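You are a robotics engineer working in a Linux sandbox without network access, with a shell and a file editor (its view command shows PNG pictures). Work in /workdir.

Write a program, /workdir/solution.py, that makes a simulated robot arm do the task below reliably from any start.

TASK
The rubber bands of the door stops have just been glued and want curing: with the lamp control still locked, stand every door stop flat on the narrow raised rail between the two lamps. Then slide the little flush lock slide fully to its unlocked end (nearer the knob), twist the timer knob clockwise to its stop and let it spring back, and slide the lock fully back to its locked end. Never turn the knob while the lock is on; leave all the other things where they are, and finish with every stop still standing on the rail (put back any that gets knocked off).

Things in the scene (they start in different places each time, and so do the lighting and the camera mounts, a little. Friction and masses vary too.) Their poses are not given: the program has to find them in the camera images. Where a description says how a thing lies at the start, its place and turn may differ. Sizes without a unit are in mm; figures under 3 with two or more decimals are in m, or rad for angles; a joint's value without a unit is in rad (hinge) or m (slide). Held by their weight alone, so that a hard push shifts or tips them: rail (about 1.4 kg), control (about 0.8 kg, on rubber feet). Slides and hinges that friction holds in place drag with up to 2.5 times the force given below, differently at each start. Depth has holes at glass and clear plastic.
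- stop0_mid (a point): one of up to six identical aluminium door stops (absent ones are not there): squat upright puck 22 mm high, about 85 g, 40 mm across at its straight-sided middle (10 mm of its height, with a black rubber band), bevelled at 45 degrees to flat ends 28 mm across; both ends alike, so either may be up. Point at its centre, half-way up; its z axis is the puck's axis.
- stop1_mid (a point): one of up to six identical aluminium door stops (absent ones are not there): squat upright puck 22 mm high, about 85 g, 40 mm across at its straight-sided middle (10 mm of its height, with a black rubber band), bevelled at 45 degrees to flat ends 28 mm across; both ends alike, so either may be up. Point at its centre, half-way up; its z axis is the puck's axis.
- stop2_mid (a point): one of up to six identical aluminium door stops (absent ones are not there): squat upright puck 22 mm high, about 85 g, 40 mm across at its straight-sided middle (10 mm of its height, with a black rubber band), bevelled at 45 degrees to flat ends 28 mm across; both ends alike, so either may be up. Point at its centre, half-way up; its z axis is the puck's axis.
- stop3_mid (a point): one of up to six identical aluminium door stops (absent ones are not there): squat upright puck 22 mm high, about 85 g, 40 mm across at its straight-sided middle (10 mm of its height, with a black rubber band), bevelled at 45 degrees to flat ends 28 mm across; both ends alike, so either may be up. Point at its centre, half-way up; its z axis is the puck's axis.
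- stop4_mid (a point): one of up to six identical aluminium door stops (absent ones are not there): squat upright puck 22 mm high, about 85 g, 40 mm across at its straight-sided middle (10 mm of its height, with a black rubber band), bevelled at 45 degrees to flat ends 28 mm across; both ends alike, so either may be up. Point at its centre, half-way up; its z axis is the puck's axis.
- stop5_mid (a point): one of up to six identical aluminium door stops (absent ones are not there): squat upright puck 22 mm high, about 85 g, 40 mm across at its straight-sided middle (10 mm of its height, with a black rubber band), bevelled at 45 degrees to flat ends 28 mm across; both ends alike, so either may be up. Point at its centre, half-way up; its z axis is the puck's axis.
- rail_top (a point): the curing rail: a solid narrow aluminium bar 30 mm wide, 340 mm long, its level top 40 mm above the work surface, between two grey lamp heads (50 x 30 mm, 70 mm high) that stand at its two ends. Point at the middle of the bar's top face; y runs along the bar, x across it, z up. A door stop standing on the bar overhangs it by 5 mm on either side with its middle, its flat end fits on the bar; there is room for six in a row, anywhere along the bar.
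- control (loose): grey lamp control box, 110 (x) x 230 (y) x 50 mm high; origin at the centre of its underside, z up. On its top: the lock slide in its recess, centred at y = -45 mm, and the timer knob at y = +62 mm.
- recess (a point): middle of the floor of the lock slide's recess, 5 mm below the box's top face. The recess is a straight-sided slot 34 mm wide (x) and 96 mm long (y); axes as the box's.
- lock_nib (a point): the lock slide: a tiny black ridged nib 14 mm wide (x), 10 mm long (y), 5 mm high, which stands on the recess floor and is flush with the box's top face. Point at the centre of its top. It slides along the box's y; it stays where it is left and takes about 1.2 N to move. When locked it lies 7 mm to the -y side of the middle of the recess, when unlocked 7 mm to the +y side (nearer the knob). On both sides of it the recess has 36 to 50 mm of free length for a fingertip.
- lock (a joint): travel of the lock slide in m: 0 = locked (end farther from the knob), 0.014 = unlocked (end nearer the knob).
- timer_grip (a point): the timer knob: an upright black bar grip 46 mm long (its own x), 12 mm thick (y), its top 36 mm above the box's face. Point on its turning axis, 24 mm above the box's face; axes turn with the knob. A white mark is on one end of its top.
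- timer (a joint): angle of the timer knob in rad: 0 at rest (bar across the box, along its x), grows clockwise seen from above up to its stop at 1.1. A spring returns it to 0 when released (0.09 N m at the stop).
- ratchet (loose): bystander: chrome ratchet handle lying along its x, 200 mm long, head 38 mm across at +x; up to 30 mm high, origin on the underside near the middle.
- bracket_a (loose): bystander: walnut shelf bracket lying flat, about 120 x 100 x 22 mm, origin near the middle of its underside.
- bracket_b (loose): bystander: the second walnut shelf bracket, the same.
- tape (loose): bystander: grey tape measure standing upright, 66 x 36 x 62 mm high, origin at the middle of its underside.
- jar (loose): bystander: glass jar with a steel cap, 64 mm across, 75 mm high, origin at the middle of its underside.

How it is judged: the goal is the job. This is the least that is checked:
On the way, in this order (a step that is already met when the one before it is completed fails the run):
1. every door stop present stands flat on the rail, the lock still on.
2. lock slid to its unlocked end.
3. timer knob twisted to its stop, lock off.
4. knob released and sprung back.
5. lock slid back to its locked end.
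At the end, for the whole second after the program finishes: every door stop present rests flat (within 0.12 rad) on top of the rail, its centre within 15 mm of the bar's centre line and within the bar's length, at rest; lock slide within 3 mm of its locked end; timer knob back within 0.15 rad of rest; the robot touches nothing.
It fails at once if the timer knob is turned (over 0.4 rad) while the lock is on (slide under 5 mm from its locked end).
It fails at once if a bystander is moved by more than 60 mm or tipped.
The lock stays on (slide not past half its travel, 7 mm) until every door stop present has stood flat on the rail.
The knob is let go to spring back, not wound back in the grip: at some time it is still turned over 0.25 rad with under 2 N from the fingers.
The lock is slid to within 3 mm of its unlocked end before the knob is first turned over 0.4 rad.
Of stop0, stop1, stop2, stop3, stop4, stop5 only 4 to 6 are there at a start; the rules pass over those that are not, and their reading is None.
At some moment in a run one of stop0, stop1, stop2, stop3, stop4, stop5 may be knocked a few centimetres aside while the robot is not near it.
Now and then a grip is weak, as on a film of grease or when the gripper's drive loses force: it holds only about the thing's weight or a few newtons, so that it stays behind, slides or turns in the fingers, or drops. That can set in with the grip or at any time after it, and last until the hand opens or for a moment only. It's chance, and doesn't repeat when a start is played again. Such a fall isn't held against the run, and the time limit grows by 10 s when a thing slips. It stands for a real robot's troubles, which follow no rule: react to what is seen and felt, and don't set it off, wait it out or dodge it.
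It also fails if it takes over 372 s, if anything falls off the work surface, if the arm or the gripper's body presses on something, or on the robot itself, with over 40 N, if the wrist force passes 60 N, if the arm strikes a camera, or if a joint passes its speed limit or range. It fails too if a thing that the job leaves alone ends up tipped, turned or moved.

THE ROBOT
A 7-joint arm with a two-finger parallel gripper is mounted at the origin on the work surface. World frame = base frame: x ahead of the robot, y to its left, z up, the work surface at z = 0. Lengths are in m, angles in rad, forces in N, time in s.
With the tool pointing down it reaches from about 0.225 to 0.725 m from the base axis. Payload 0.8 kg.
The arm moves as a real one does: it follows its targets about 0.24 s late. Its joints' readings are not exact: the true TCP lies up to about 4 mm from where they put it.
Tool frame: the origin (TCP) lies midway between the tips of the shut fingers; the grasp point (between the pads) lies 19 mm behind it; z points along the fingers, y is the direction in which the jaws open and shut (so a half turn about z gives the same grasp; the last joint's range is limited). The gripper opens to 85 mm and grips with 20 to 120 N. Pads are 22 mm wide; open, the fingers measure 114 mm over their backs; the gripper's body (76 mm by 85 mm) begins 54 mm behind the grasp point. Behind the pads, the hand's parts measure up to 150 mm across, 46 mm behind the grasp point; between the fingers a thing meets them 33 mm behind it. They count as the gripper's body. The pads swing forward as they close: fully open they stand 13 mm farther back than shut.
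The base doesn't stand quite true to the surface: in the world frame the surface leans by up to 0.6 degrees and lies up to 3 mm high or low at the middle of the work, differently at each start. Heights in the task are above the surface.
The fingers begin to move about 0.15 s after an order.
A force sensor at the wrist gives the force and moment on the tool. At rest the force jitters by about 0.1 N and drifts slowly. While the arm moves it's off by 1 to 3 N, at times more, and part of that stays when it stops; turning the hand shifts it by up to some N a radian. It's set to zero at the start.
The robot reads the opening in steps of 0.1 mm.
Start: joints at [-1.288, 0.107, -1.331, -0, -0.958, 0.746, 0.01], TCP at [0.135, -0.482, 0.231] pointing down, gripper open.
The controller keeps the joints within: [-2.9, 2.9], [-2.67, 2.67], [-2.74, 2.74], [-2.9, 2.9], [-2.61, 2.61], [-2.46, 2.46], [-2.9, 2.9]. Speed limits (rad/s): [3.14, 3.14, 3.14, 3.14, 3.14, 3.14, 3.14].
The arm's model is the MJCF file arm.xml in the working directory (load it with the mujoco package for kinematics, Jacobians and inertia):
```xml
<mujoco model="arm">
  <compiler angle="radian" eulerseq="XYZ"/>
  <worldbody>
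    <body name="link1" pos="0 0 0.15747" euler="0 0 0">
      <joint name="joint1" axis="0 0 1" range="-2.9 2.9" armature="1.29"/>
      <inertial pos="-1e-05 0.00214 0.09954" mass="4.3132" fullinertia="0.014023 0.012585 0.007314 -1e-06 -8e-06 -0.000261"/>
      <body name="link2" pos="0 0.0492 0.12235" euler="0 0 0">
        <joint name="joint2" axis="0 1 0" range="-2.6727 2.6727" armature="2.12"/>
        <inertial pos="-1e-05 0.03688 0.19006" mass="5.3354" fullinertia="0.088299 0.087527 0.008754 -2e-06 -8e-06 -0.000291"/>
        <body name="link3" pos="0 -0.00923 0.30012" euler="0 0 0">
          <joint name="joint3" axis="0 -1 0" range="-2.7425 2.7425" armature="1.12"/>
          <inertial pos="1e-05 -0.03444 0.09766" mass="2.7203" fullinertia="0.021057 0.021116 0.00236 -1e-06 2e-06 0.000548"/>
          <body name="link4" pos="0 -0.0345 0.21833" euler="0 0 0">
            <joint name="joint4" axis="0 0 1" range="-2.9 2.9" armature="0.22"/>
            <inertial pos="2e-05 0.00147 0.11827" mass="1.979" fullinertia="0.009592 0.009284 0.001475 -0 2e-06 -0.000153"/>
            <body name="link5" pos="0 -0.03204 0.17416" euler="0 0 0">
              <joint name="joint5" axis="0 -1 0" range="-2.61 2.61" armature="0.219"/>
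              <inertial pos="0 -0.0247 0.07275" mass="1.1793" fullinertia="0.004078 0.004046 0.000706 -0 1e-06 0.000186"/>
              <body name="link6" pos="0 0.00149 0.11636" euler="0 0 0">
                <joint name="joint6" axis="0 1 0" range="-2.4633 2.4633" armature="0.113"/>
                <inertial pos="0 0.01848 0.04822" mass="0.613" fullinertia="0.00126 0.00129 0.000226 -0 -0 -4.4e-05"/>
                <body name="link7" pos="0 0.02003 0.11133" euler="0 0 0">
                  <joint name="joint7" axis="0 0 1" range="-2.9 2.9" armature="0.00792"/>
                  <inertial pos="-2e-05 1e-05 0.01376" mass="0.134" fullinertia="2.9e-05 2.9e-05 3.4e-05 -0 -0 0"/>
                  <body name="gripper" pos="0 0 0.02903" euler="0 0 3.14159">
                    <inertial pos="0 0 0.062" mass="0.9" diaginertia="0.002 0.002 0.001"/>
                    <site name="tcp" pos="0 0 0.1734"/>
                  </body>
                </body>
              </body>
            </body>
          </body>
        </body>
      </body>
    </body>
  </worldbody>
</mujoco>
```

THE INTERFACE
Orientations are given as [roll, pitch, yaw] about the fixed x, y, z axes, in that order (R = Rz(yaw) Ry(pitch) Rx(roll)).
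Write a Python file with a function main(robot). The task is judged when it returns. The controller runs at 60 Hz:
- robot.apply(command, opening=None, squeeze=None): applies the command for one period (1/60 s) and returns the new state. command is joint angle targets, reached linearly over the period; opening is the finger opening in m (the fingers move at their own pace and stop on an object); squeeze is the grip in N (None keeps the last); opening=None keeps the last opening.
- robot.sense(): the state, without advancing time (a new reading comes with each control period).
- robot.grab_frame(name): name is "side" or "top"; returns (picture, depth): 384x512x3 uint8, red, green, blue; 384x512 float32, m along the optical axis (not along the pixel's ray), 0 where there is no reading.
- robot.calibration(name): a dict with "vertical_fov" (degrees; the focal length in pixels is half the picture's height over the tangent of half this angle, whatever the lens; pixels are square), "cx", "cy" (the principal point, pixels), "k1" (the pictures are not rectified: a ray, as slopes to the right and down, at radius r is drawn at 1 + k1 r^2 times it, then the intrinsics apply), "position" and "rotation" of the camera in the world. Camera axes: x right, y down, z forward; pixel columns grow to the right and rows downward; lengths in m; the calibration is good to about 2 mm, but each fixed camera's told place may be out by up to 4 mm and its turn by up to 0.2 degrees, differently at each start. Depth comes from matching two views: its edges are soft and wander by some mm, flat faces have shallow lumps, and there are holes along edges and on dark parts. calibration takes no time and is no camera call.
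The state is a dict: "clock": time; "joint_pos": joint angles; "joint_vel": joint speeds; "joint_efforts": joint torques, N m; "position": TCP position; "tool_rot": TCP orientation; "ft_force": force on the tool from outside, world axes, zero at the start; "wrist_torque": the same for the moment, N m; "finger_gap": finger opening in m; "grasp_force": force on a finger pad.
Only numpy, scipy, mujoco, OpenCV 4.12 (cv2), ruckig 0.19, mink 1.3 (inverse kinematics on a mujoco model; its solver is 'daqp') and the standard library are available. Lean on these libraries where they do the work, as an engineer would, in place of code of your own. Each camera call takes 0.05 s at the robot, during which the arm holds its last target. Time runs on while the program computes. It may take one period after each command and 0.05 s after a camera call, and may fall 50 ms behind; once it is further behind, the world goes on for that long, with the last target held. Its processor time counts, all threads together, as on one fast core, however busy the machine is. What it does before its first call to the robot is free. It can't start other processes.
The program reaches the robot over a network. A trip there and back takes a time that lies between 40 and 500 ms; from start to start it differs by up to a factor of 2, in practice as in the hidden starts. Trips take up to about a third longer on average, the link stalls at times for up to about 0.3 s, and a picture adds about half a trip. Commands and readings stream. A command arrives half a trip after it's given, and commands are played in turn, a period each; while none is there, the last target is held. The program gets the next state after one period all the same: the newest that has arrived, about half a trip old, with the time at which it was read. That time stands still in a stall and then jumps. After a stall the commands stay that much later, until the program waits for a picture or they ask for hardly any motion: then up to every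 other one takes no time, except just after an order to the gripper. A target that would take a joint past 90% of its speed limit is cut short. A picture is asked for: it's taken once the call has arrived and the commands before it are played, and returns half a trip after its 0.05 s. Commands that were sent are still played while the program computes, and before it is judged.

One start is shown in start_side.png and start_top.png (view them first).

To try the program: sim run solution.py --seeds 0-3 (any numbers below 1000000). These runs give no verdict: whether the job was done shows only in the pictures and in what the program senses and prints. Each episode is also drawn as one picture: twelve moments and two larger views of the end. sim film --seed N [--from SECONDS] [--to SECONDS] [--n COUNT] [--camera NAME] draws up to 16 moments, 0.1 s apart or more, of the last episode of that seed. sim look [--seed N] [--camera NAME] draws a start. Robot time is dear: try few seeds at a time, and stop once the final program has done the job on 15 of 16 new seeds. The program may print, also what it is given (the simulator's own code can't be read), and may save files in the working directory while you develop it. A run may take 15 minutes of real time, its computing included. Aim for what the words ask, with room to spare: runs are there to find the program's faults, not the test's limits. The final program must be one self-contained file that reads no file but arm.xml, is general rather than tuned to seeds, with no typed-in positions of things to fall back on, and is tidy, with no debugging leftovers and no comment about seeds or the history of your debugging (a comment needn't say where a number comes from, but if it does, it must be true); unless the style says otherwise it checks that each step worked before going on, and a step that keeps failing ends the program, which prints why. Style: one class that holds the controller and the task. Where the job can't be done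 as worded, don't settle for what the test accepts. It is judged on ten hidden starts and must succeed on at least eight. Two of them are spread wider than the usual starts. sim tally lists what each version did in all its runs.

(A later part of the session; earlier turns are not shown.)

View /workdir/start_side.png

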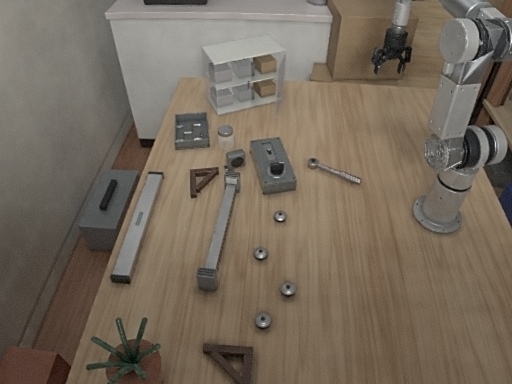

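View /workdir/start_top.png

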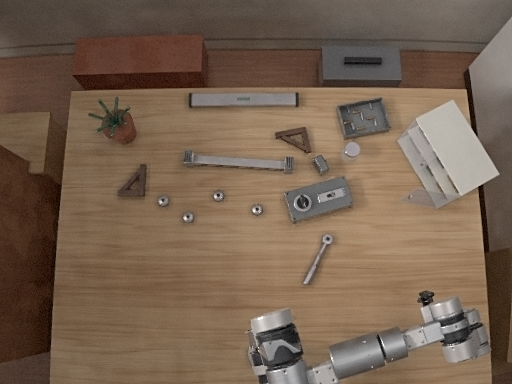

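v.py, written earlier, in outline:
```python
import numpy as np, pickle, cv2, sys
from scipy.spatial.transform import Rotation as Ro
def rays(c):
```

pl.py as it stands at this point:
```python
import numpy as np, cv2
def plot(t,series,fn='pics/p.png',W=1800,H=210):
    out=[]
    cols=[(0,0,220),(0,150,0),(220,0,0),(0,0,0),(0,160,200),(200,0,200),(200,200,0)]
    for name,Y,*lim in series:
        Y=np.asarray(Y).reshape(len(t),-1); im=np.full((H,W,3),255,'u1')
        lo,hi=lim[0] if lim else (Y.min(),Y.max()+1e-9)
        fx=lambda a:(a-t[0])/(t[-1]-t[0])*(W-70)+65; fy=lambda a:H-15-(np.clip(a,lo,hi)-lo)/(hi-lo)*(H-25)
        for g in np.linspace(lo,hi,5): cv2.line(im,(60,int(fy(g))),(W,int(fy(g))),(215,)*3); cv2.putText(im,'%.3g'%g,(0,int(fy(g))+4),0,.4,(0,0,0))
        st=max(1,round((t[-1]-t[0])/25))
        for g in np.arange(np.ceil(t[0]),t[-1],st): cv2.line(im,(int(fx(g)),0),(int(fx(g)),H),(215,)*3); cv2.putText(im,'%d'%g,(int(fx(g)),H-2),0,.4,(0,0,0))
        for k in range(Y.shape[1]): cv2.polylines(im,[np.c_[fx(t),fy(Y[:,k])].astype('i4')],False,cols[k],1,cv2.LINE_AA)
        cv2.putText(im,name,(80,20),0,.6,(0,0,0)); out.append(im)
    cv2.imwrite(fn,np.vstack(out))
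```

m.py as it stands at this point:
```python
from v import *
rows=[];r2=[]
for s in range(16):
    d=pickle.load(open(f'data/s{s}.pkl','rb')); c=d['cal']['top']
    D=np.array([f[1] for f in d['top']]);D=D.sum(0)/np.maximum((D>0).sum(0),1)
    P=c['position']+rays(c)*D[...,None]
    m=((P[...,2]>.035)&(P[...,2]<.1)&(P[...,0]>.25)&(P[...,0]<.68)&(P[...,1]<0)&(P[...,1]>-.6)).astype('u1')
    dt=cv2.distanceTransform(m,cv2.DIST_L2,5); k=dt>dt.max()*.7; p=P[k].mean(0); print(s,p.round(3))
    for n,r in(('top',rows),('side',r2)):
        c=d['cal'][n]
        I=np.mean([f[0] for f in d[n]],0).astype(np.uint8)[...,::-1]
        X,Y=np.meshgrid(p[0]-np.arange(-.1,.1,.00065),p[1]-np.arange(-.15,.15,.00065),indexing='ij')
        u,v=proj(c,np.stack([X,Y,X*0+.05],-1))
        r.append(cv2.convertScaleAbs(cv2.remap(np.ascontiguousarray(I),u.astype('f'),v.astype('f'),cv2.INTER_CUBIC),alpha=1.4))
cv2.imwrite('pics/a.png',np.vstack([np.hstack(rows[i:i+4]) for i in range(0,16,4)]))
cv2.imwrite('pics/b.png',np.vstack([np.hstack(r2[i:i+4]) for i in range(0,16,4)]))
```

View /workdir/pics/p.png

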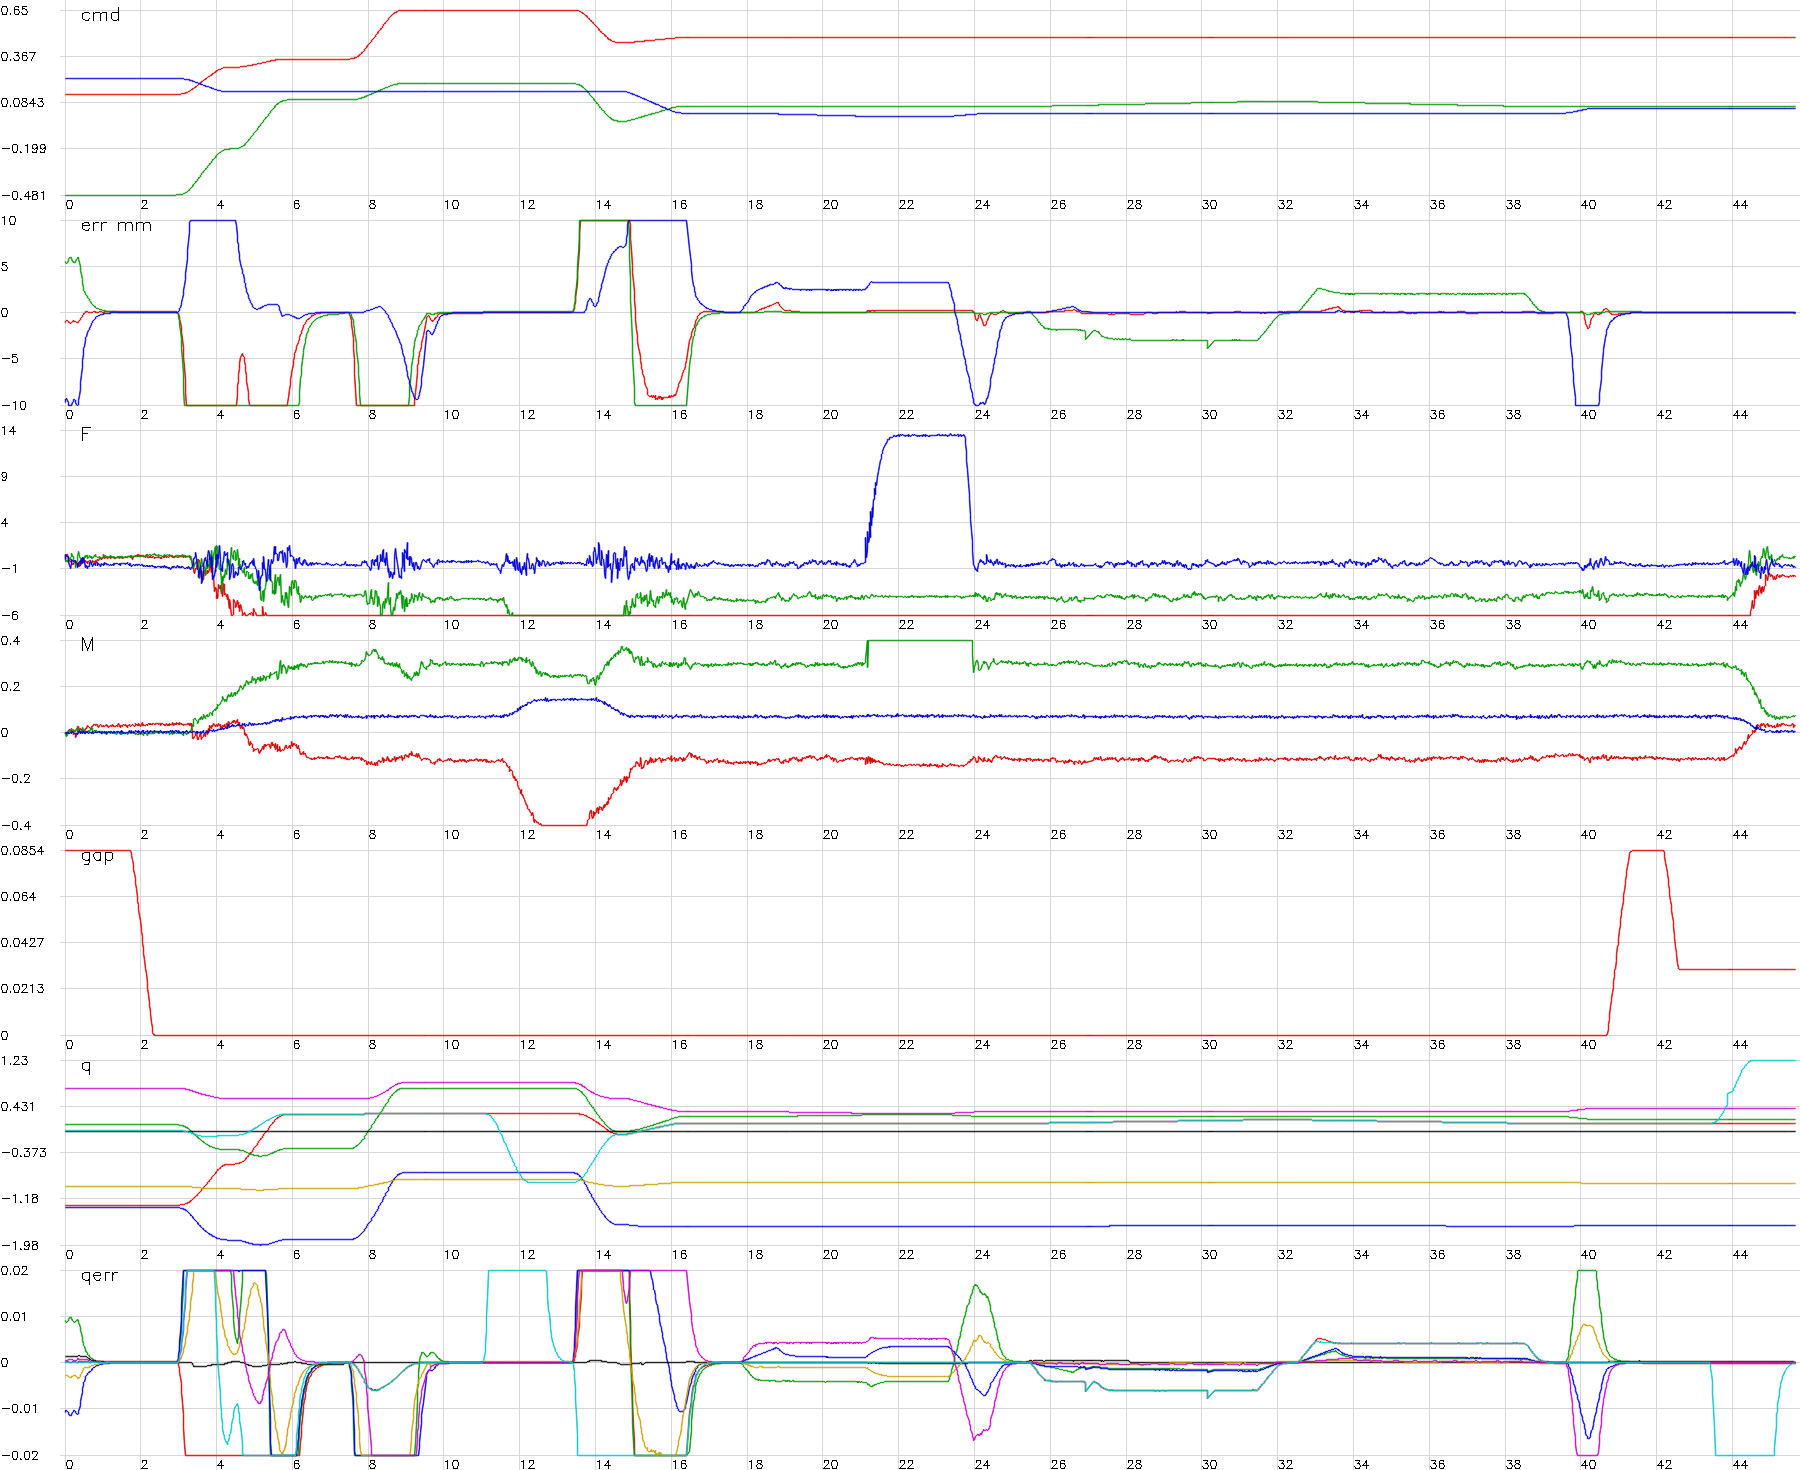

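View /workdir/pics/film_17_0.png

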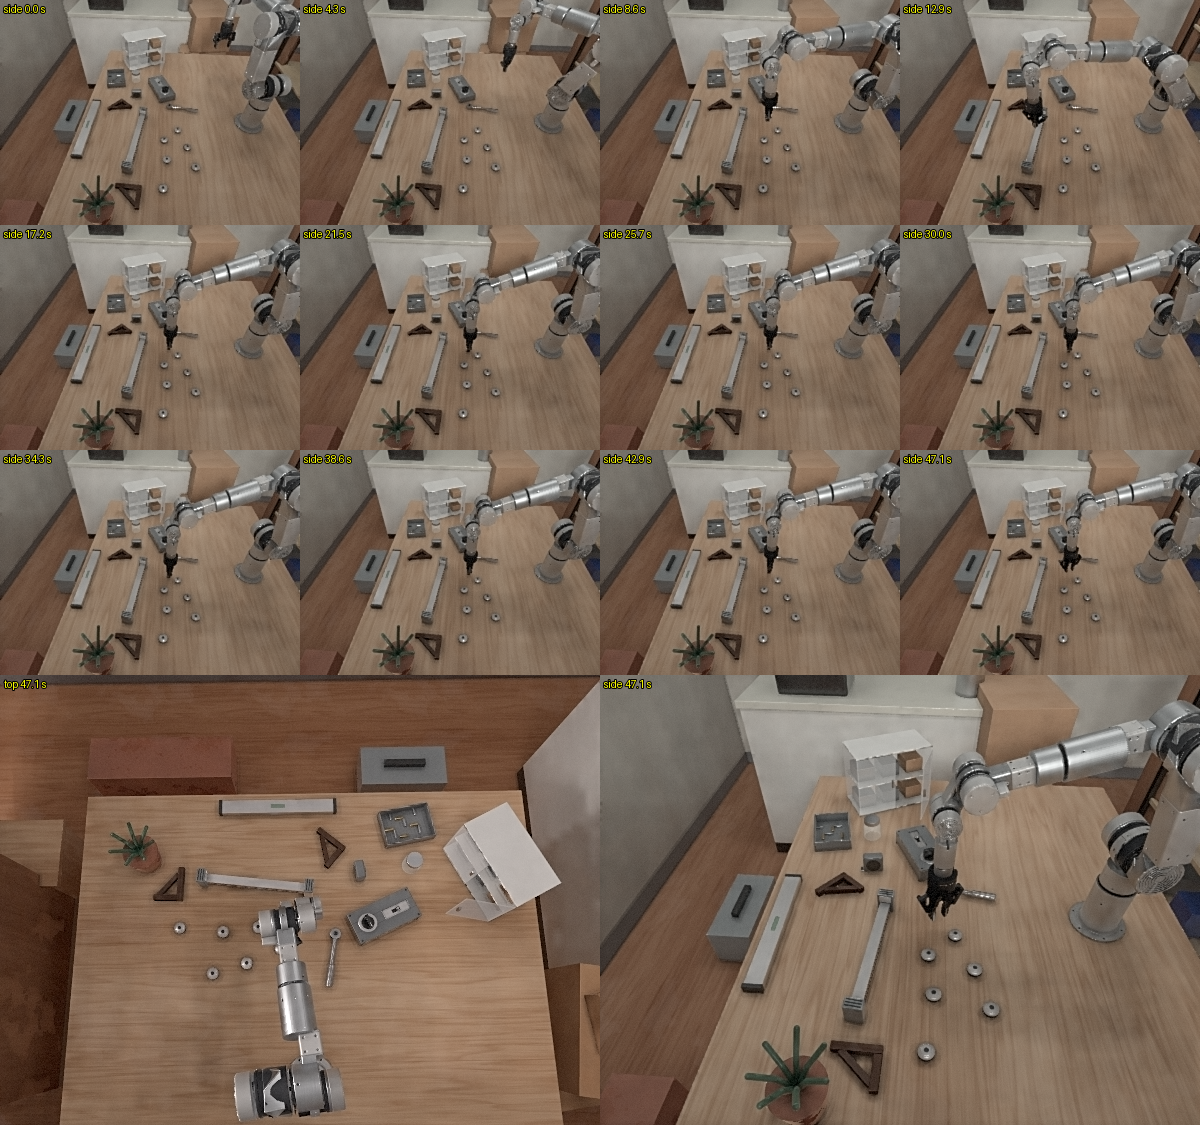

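```bash
cd /workdir; python -c "
import numpy as np
L=np.load('log.npy');i=np.argmax(L[:,10]>2.5);print(L[i,:11].round(4), L[i+90,:11].round(4))"
cat > m.py <<'E'
from v import *
rows=[]
for s in (1,5,6,9,11,14,4,12):
    d=pickle.load(open(f'data/s{s}.pkl','rb')); row=[]
    for n in('top','side'):
        c=d['cal'][n]
        I=np.mean([f[0] for f in d[n]],0).astype(np.float32)[...,::-1]
        X,Y=np.meshgrid(np.arange(.72,.36,-.0013),np.arange(.42,-.16,-.0013),indexing='ij')
        u,v=proj(c,np.stack([X,Y,X*0+.022],-1))
        J=cv2.remap(np.ascontiguousarray(I),u.astype('f'),v.astype('f'),cv2.INTER_CUBIC)
        g=np.log((J[...,2]+5)/(J[...,0]+5)); print(s,n,np.median(g))
        row+=[np.clip(J*1.3,0,255).astype('u1'),cv2.cvtColor(np.clip((g-np.median(g))*400+220,0,255).astype('u1'),cv2.COLOR_GRAY2BGR)]
    rows.append(np.hstack(row))
cv2.imwrite('pics/a.png',np.vstack(rows[:6]))
E
python m.py
```

View /workdir/pics/a.png

```text
[ 2.11833e+01  4.80000e-01  6.00000e-02 -2.00000e-04  0.00000e+00
  4.80200e-01  6.00000e-02  2.60000e-03 -9.16230e+00 -4.06570e+00
  2.97570e+00] [ 2.26833e+01  4.80000e-01  6.00000e-02 -7.00000e-04  0.00000e+00
  4.80200e-01  6.00000e-02  2.50000e-03 -1.20066e+01 -3.99400e+00
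  1.33585e+01]
1 top 0.4374797
1 side 0.3193547
5 top nan
5 side 0.28482333
6 top 0.40969256
6 side 0.30947012
9 top 0.45533192
9 side 0.3314655
11 top 0.47580236
11 side 0.35064474
14 top 0.41547775
14 side 0.3124177
4 top 0.4604301
4 side 0.33780265
12 top nan
12 side 0.30551285
/workdir/m.py:11: RuntimeWarning: invalid value encountered in log
  g=np.log((J[...,2]+5)/(J[...,0]+5)); print(s,n,np.median(g))
/workdir/m.py:12: RuntimeWarning: invalid value encountered in cast
  row+=[np.clip(J*1.3,0,255).astype('u1'),cv2.cvtColor(np.clip((g-np.median(g))*400+220,0,255).astype('u1'),cv2.COLOR_GRAY2BGR)]
```

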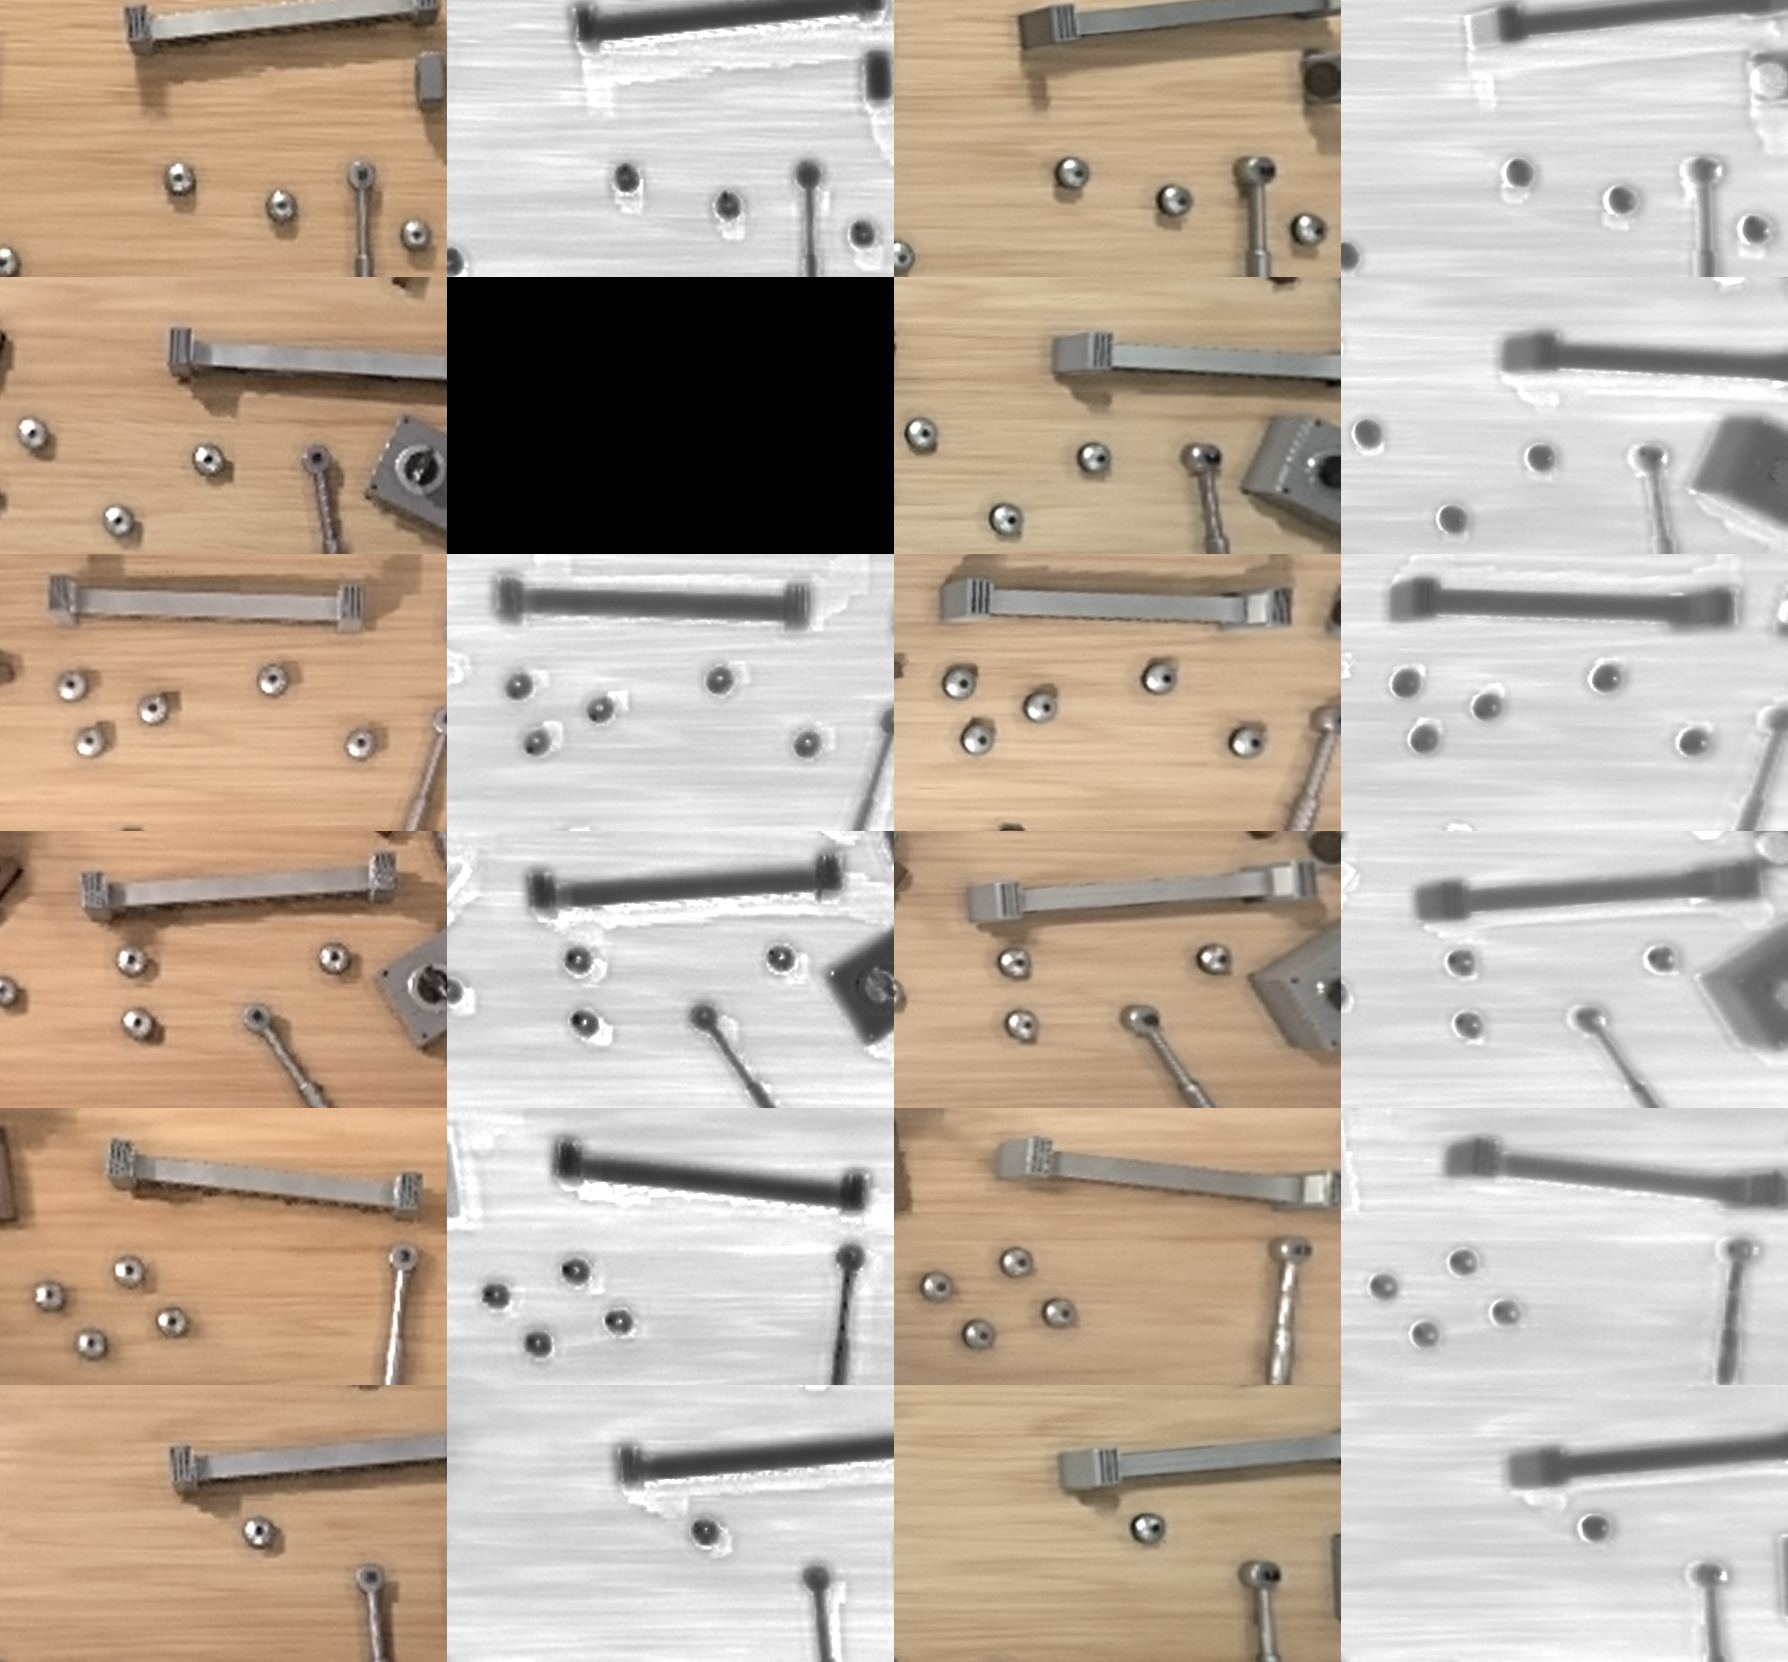

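```bash
cd /workdir; cat > solution.py <<'E'
"""Stand the door stops on the curing rail, then unlock, twist the timer and lock again.

Places are found in the top camera's picture and carried over to the arm by an offset that is
measured on one stop. Everything that is touched is approached slowly under force watch.
A pose on the surface is (x, y, yaw); a hand pose is (x, y, z, yaw) with the tool pointing down.
"""
import cv2
import mink
import mujoco
import numpy as np
from ruckig import InputParameter, Ruckig, Synchronization, Trajectory
from scipy import ndimage, optimize
from scipy.spatial.transform import Rotation

DT = 1 / 60

# Plan view of the surface in front of the arm.
CELL = 0.002
GRID_X = np.arange(0.14, 0.90, CELL)
GRID_Y = np.arange(-0.70, 0.74, CELL)
GRID = np.stack(np.meshgrid(GRID_X, GRID_Y, indexing="ij"), -1)

STOP_RADIUS, STOP_HEIGHT = 0.020, 0.022
RAIL_HALF_WIDTH, RAIL_HALF_LENGTH, RAIL_HEIGHT = 0.015, 0.170, 0.040
LAMP_HALF, LAMP_Y, LAMP_HEIGHT = (0.025, 0.015), 0.185, 0.070
BOX_HALF, BOX_HEIGHT = (0.055, 0.115), 0.050
SCREWS = np.array([(x, y) for x in (-0.047, 0.047) for y in (-0.107, 0.107)])
RECESS_Y, RECESS_DEPTH = -0.045, 0.005
KNOB_Y=0.062


def turn(points, yaw):
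    c, s = np.cos(yaw), np.sin(yaw)
    return np.asarray(points) @ np.array([[c, s], [-s, c]])


def to_world(pose, points):
    return turn(points, pose[2]) + pose[:2]


def to_local(pose, points):
    return turn(np.asarray(points) - pose[:2], -pose[2])


def patch(xs, ys):
    """All combinations of xs and ys as points, shaped (len(xs), len(ys), 2)."""
    return np.stack(np.meshgrid(xs, ys, indexing="ij"), -1)


def circle(radius, count=16):
    angles = np.arange(count) * 2 * np.pi / count
    return radius * np.c_[np.cos(angles), np.sin(angles)]


def in_rectangle(points, half, y=0.0):
    return (np.abs(points[..., 0]) < half[0]) & (np.abs(points[..., 1] - y) < half[1])


def read(plan, points):
    """Values of a plan-view map at points on the surface."""
    index = (np.asarray(points) - GRID[0, 0]) / CELL
    values = ndimage.map_coordinates(plan, index.reshape(-1, 2).T, order=1, mode="nearest")
    return values.reshape(index.shape[:-1])


def blur(plan, sigma):
    return cv2.GaussianBlur(plan, (0, 0), sigma / CELL)


class CuringJob:
    def __init__(self, robot):
        self.robot = robot
        self.cameras = {name: self.camera_model(name) for name in ("top", "side")}

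    # ------------------------------------------------------------------ cameras

    def camera_model(self, name):
        told = self.robot.calibration(name)
        focal = 192 / np.tan(np.radians(told["vertical_fov"]) / 2)
        matrix = np.array([[focal, 0, told["cx"]], [0, focal, told["cy"]], [0, 0, 1]])
        pixels = patch(np.arange(384.0), np.arange(512.0))[..., ::-1].reshape(-1, 1, 2)
        slopes = cv2.undistortPoints(pixels, matrix, np.array([told["k1"], 0, 0, 0]))
        rotation = Rotation.from_euler("xyz", told["rotation"]).as_matrix()
        rays = np.dstack([slopes.reshape(384, 512, 2), np.ones((384, 512))]) @ rotation.T
        return {"focal": focal, "centre": np.array([told["cx"], told["cy"]]), "k1": told["k1"],
                "position": np.array(told["position"], float), "rotation": rotation, "rays": rays}

    def photograph(self, name, count):
        """Average some frames into the camera's picture and point cloud."""
        camera = self.cameras[name]
        pictures, depths = map(np.array, zip(*(self.robot.grab_frame(name) for _ in range(count))))
        readings = (depths > 0).sum(0)
        depth = np.where(readings > 0, depths.sum(0) / np.maximum(readings, 1), np.nan)
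        camera["picture"] = pictures.mean(0, dtype=np.float32)
        camera["cloud"] = camera["position"] + camera["rays"] * depth[..., None]
        if "plane" not in camera:
            camera["plane"] = self.fit_surface(camera["cloud"])

    @staticmethod
    def fit_surface(cloud):
        """Coefficients (a, b, c) of the work surface z = a x + b y + c."""
        points = cloud[::2, ::2].reshape(-1, 3)
        points = points[(points[:, 0] > 0.2) & (np.hypot(*points[:, :2].T) < 0.8)]
        design = np.c_[points[:, :2], np.ones(len(points))]
        plane = np.zeros(3)
        for band in (0.025, 0.015, 0.010, 0.008, 0.008):
            near = np.abs(design @ plane - points[:, 2]) < band
            plane = np.linalg.lstsq(design[near], points[near, 2], rcond=None)[0]
        return plane

    def surface_z(self, xy, name="top"):
        plane = self.cameras[name]["plane"]
        return np.asarray(xy) @ plane[:2] + plane[2]

    def rectify(self, name, height, points=GRID):
        """Brightness and greyness (0 wood, 1 bare metal) of a level plane above the surface."""
        camera = self.cameras[name]
        world = np.dstack([points, self.surface_z(points, name) + height])
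        seen = (world - camera["position"]) @ camera["rotation"]
        slopes = seen[..., :2] / seen[..., 2:]
        pixels = camera["centre"] + camera["focal"] * slopes * (
            1 + camera["k1"] * (slopes ** 2).sum(-1, keepdims=True))
        colour = cv2.remap(camera["picture"], pixels.astype(np.float32), None, cv2.INTER_CUBIC,
                           borderMode=cv2.BORDER_REPLICATE).clip(0) + 5
        warmth = np.log(colour[..., 0] / colour[..., 2])
        if "wood" not in camera:
            camera["wood"] = float(np.median(warmth))
        return colour.mean(-1), 1 - warmth / camera["wood"]

    def height_map(self, name):
        """Height above the surface in plan view; NaN where this camera sees nothing."""
        points = self.cameras[name]["cloud"].reshape(-1, 3)
        points = points[np.isfinite(points[:, 2])]
        index = np.rint((points[:, :2] - GRID[0, 0]) / CELL).astype(int)
        inside = ((index >= 0) & (index < GRID.shape[:2])).all(1)
        points, index = points[inside], tuple(index[inside].T)
        total, weight = np.zeros((2,) + GRID.shape[:2], np.float32)
        np.add.at(total, index, points[:, 2] - self.surface_z(points[:, :2], name))
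        np.add.at(weight, index, 1)
        total, weight = blur(total, 0.003), blur(weight, 0.003)
        return np.where(weight > 0.03, total / np.maximum(weight, 0.03), np.nan)

    # ------------------------------------------------------------------ finding things

    @staticmethod
    def match_relief(heights, relief, outline):
        """Rough pose, up to a half turn, at which a shape's heights best fit the height map."""
        coarse = np.ascontiguousarray(heights[::2, ::2].clip(0, 0.09), np.float32)
        half = int(np.hypot(*outline) / (2 * CELL))
        coarse = cv2.copyMakeBorder(coarse, half, half, half, half, cv2.BORDER_CONSTANT, value=0)
        steps = np.arange(-half, half + 1) * 2 * CELL
        fits = []
        for yaw in np.radians(np.arange(-90, 90, 3)):
            local = turn(patch(steps, steps), -yaw)
            mask = in_rectangle(local, outline).astype(np.float32)
            shape = cv2.GaussianBlur(relief(local).astype(np.float32), (0, 0), 1)
            error = cv2.matchTemplate(coarse, shape, cv2.TM_SQDIFF, mask=mask) / mask.sum()
            i, j = np.unravel_index(error.argmin(), error.shape)
            fits.append((error[i, j], *GRID[2 * i, 2 * j], yaw))
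        error, *pose = min(fits)
        return np.array(pose), np.sqrt(max(error, 0))

    @staticmethod
    def rail_relief(local):
        lamps = in_rectangle(np.abs(local), LAMP_HALF, LAMP_Y)
        bar = in_rectangle(local, (RAIL_HALF_WIDTH, RAIL_HALF_LENGTH))
        return np.maximum(LAMP_HEIGHT * lamps, RAIL_HEIGHT * bar)

    @staticmethod
    def box_relief(local):
        return BOX_HEIGHT * in_rectangle(local, BOX_HALF)
E
cat > off.py <<'E'
import pickle,numpy as np,cv2,time
from solution import *
class Fake:
    def __init__(s,k): s.d=pickle.load(open(f'data/s{k}.pkl','rb')); s.i={'top':0,'side':0}
    def calibration(s,n): return s.d['cal'][n]
    def grab_frame(s,n): s.i[n]+=1; return s.d[n][s.i[n]%len(s.d[n])]
E
cat > m.py <<'E'
from off import *
from pl import plot
prof=[];boxes=[];hs=[];rl=[]
for k in range(16):
    j=CuringJob(Fake(k)); t=time.process_time()
    for n in('top','side'): j.photograph(n,3); j.rectify(n,0)
    h=j.height_map('top'); h2=j.height_map('side'); H=np.nan_to_num(np.fmin(h,h2)); hs.append(np.nan_to_num(np.where(np.isnan(h2),h,np.where(np.isnan(h),h2,np.where(abs(h-h2)<.015,(h+h2)/2,H)))))
    h=np.nan_to_num(h)
    r,e=j.match_relief(h,j.rail_relief,(.04,.21)); b,e2=j.match_relief(h,j.box_relief,(.07,.13))
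    print(k,r.round(3),round(e,4),b.round(3),round(e2,4),round(time.process_time()-t,2),(j.cameras['top']['plane']*1e3).round(1),(j.cameras['side']['plane']*1e3).round(1))
    L,G=j.rectify('top',.04,to_world(r,patch(np.arange(.04,-.04,-.0005),np.arange(.22,-.22,-.001))))
    rl.append(np.hstack([L*1.2,G*200+30]).clip(0,255).astype('u1'))
    L,G=j.rectify('top',.05); D=blur(np.log(L),.005)-blur(np.log(L),.0015)
    best=max(((read(D,to_world(b+(dx,dy,da),SCREWS)).clip(-1,.15).sum(),dx,dy,da) for dx in np.arange(-.008,.0081,.002) for dy in np.arange(-.008,.0081,.002) for da in np.arange(-.06,.061,.015)))
    res=optimize.minimize(lambda p:-read(D,to_world(b+p[:3]*[.001,.001,.01],SCREWS+np.sign(SCREWS)*p[3:]*.001)).sum(),np.r_[np.array(best[1:])/[.001,.001,.01],0,0],method='Powell')
    print('    ',res.x.round(1),round(res.fun,2)); b=b+res.x[:3]*[.001,.001,.01]
    boxes.append(j.rectify('top',.05,to_world(b,patch(np.arange(.07,-.0701,-.00025),np.arange(.13,-.1301,-.00025))))[0])
B=np.mean(boxes,0)*1.4
for y in np.arange(0,B.shape[1],40): B[:12,y]=0
for x in np.arange(0,B.shape[0],40): B[x,:12]=0
R=np.vstack([np.hstack(rl[i:i+2]) for i in range(0,16,2)])
cv2.imwrite('pics/a.png',R); cv2.imwrite('pics/b.png',B.clip(0,255).astype('u1'))
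cv2.imwrite('pics/c.png',np.vstack([np.hstack([cv2.applyColorMap((x[::-1,::-1]/.08*255).clip(0,255).astype('u1'),cv2.COLORMAP_TURBO) for x in hs[i:i+2]]) for i in (0,2,4)]))
E
python m.py
```

View /workdir/pics/a.png

View /workdir/pics/b.png

View /workdir/pics/c.png

```text
0 [ 0.66   0.18  -0.105] 0.01 [ 0.536 -0.26   0.419] 0.0074 1.87 [1.4 7.8 2.2] [-3.   8.1 -1. ]
     [-4.   2.1 -0.1  0.  -0.9] -1.13
1 [0.7   0.052 0.105] 0.011 [ 0.568 -0.328 -0.052] 0.0097 1.51 [-9.6  3.4  3.7] [-9.3 -1.5  7.4]
     [-0.3  0.8  2.6 -0.  -1. ] -0.76
2 [ 0.704  0.104 -0.105] 0.01 [ 0.548 -0.332 -0.105] 0.01 1.67 [ 4.9  6.  -0.9] [ 4.8  7.4 -3.8]
     [-1.   0.8  2.7 -0.  -1.1] -1.13
3 [0.656 0.056 0.052] 0.01 [ 0.452 -0.4   -0.681] 0.0092 1.74 [10.3  1.6  0.3] [10.5 -1.1 -4.7]
     [ 2.5  3.8 -0.5 -0.  -1.1] -1.28
4 [ 0.608  0.212 -0.105] 0.0095 [ 0.548 -0.184 -0.157] 0.0088 1.78 [-5.3 -0.4 -0.1] [-8.4 -1.7 10.7]
     [-0.9  0.1  0.9  0.3 -0.9] -0.91
5 [ 0.612  0.    -0.052] 0.0095 [ 0.444 -0.18  -0.471] 0.0084 1.72 [-0.7 10.6 -5.4] [ 1.1 10.4 -2.7]
     [-3.  -1.   2.3  0.7 -0.8] -1.42
6 [ 0.652  0.152 -0.052] 0.0121 [ 0.536 -0.328 -0.524] 0.0093 1.74 [-3.7  0.8 -1. ] [-3.1  0.7  1.5]
     [ 0.8  5.1 -0.2  0.4  0.2] -0.93
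7 [ 0.676  0.136 -0.105] 0.0108 [ 0.412 -0.24  -0.105] 0.0085 1.72 [10.2  7.4 -6.7] [ 3.3  8.1 -2.7]
     [-0.8  1.8  1.5 -0.4 -1. ] -1.09
8 [0.672 0.2   0.052] 0.0106 [ 0.564 -0.196  0.157] 0.0087 1.7 [-1.4 -2.   2.1] [-4.7 -3.7  8.2]
     [-1.   2.1  2.3 -0.2 -1. ] -1.56
9 [0.644 0.112 0.052] 0.0095 [ 0.548 -0.192  0.576] 0.008 1.7 [-4.3 -4.5  8.4] [-8.7 -0.6  0.5]
     [-3.7 -0.8 -2.1  0.1 -1.1] -1.48
10 [ 0.7    0.08  -0.105] 0.0098 [ 0.556 -0.268  0.367] 0.0082 1.76 [-6.2  6.3  5.2] [-7.9  5.   3.5]
     [-3.5  2.5  2.4  0.5 -0.5] -0.87
11 [ 0.624  0.076 -0.105] 0.0097 [ 0.408 -0.372 -0.209] 0.0099 1.75 [ 2.6 -3.9 -2.5] [ 3.4 -2.2 -2.5]
     [-2.4 -2.   0.   0.6 -0.6] -1.0
12 [ 0.704  0.14  -0.105] 0.0112 [ 0.568 -0.26  -0.209] 0.0091 1.39 [ 9.  -4.1 -1.4] [ 6.9 -6.5 -1.8]
     [-2.6  1.1  1.5 -0.  -1. ] -1.06
13 [ 0.652  0.228 -0.052] 0.0089 [ 0.576 -0.18  -0.576] 0.0097 1.46 [ 2.2  4.  -0.3] [-8.3  2.4  8.6]
     [-3.  -1.   3.  -0.1 -1. ] -0.96
14 [ 0.628 -0.004  0.052] 0.0099 [ 0.476 -0.288  0.052] 0.0088 1.38 [ 4.8 -5.1 -6. ] [ 5.7 -4.9  1.4]
     [-3.2  1.8  0.3 -0.  -0.1] -1.32
15 [ 0.56   0.208 -0.105] 0.0082 [ 0.516 -0.284 -0.471] 0.0081 1.52 [ 0.5  8.3 -2.4] [ 1.3  7.7 -8. ]
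     [-1.   5.   4.5 -0.1 -1.2] -0.69
```

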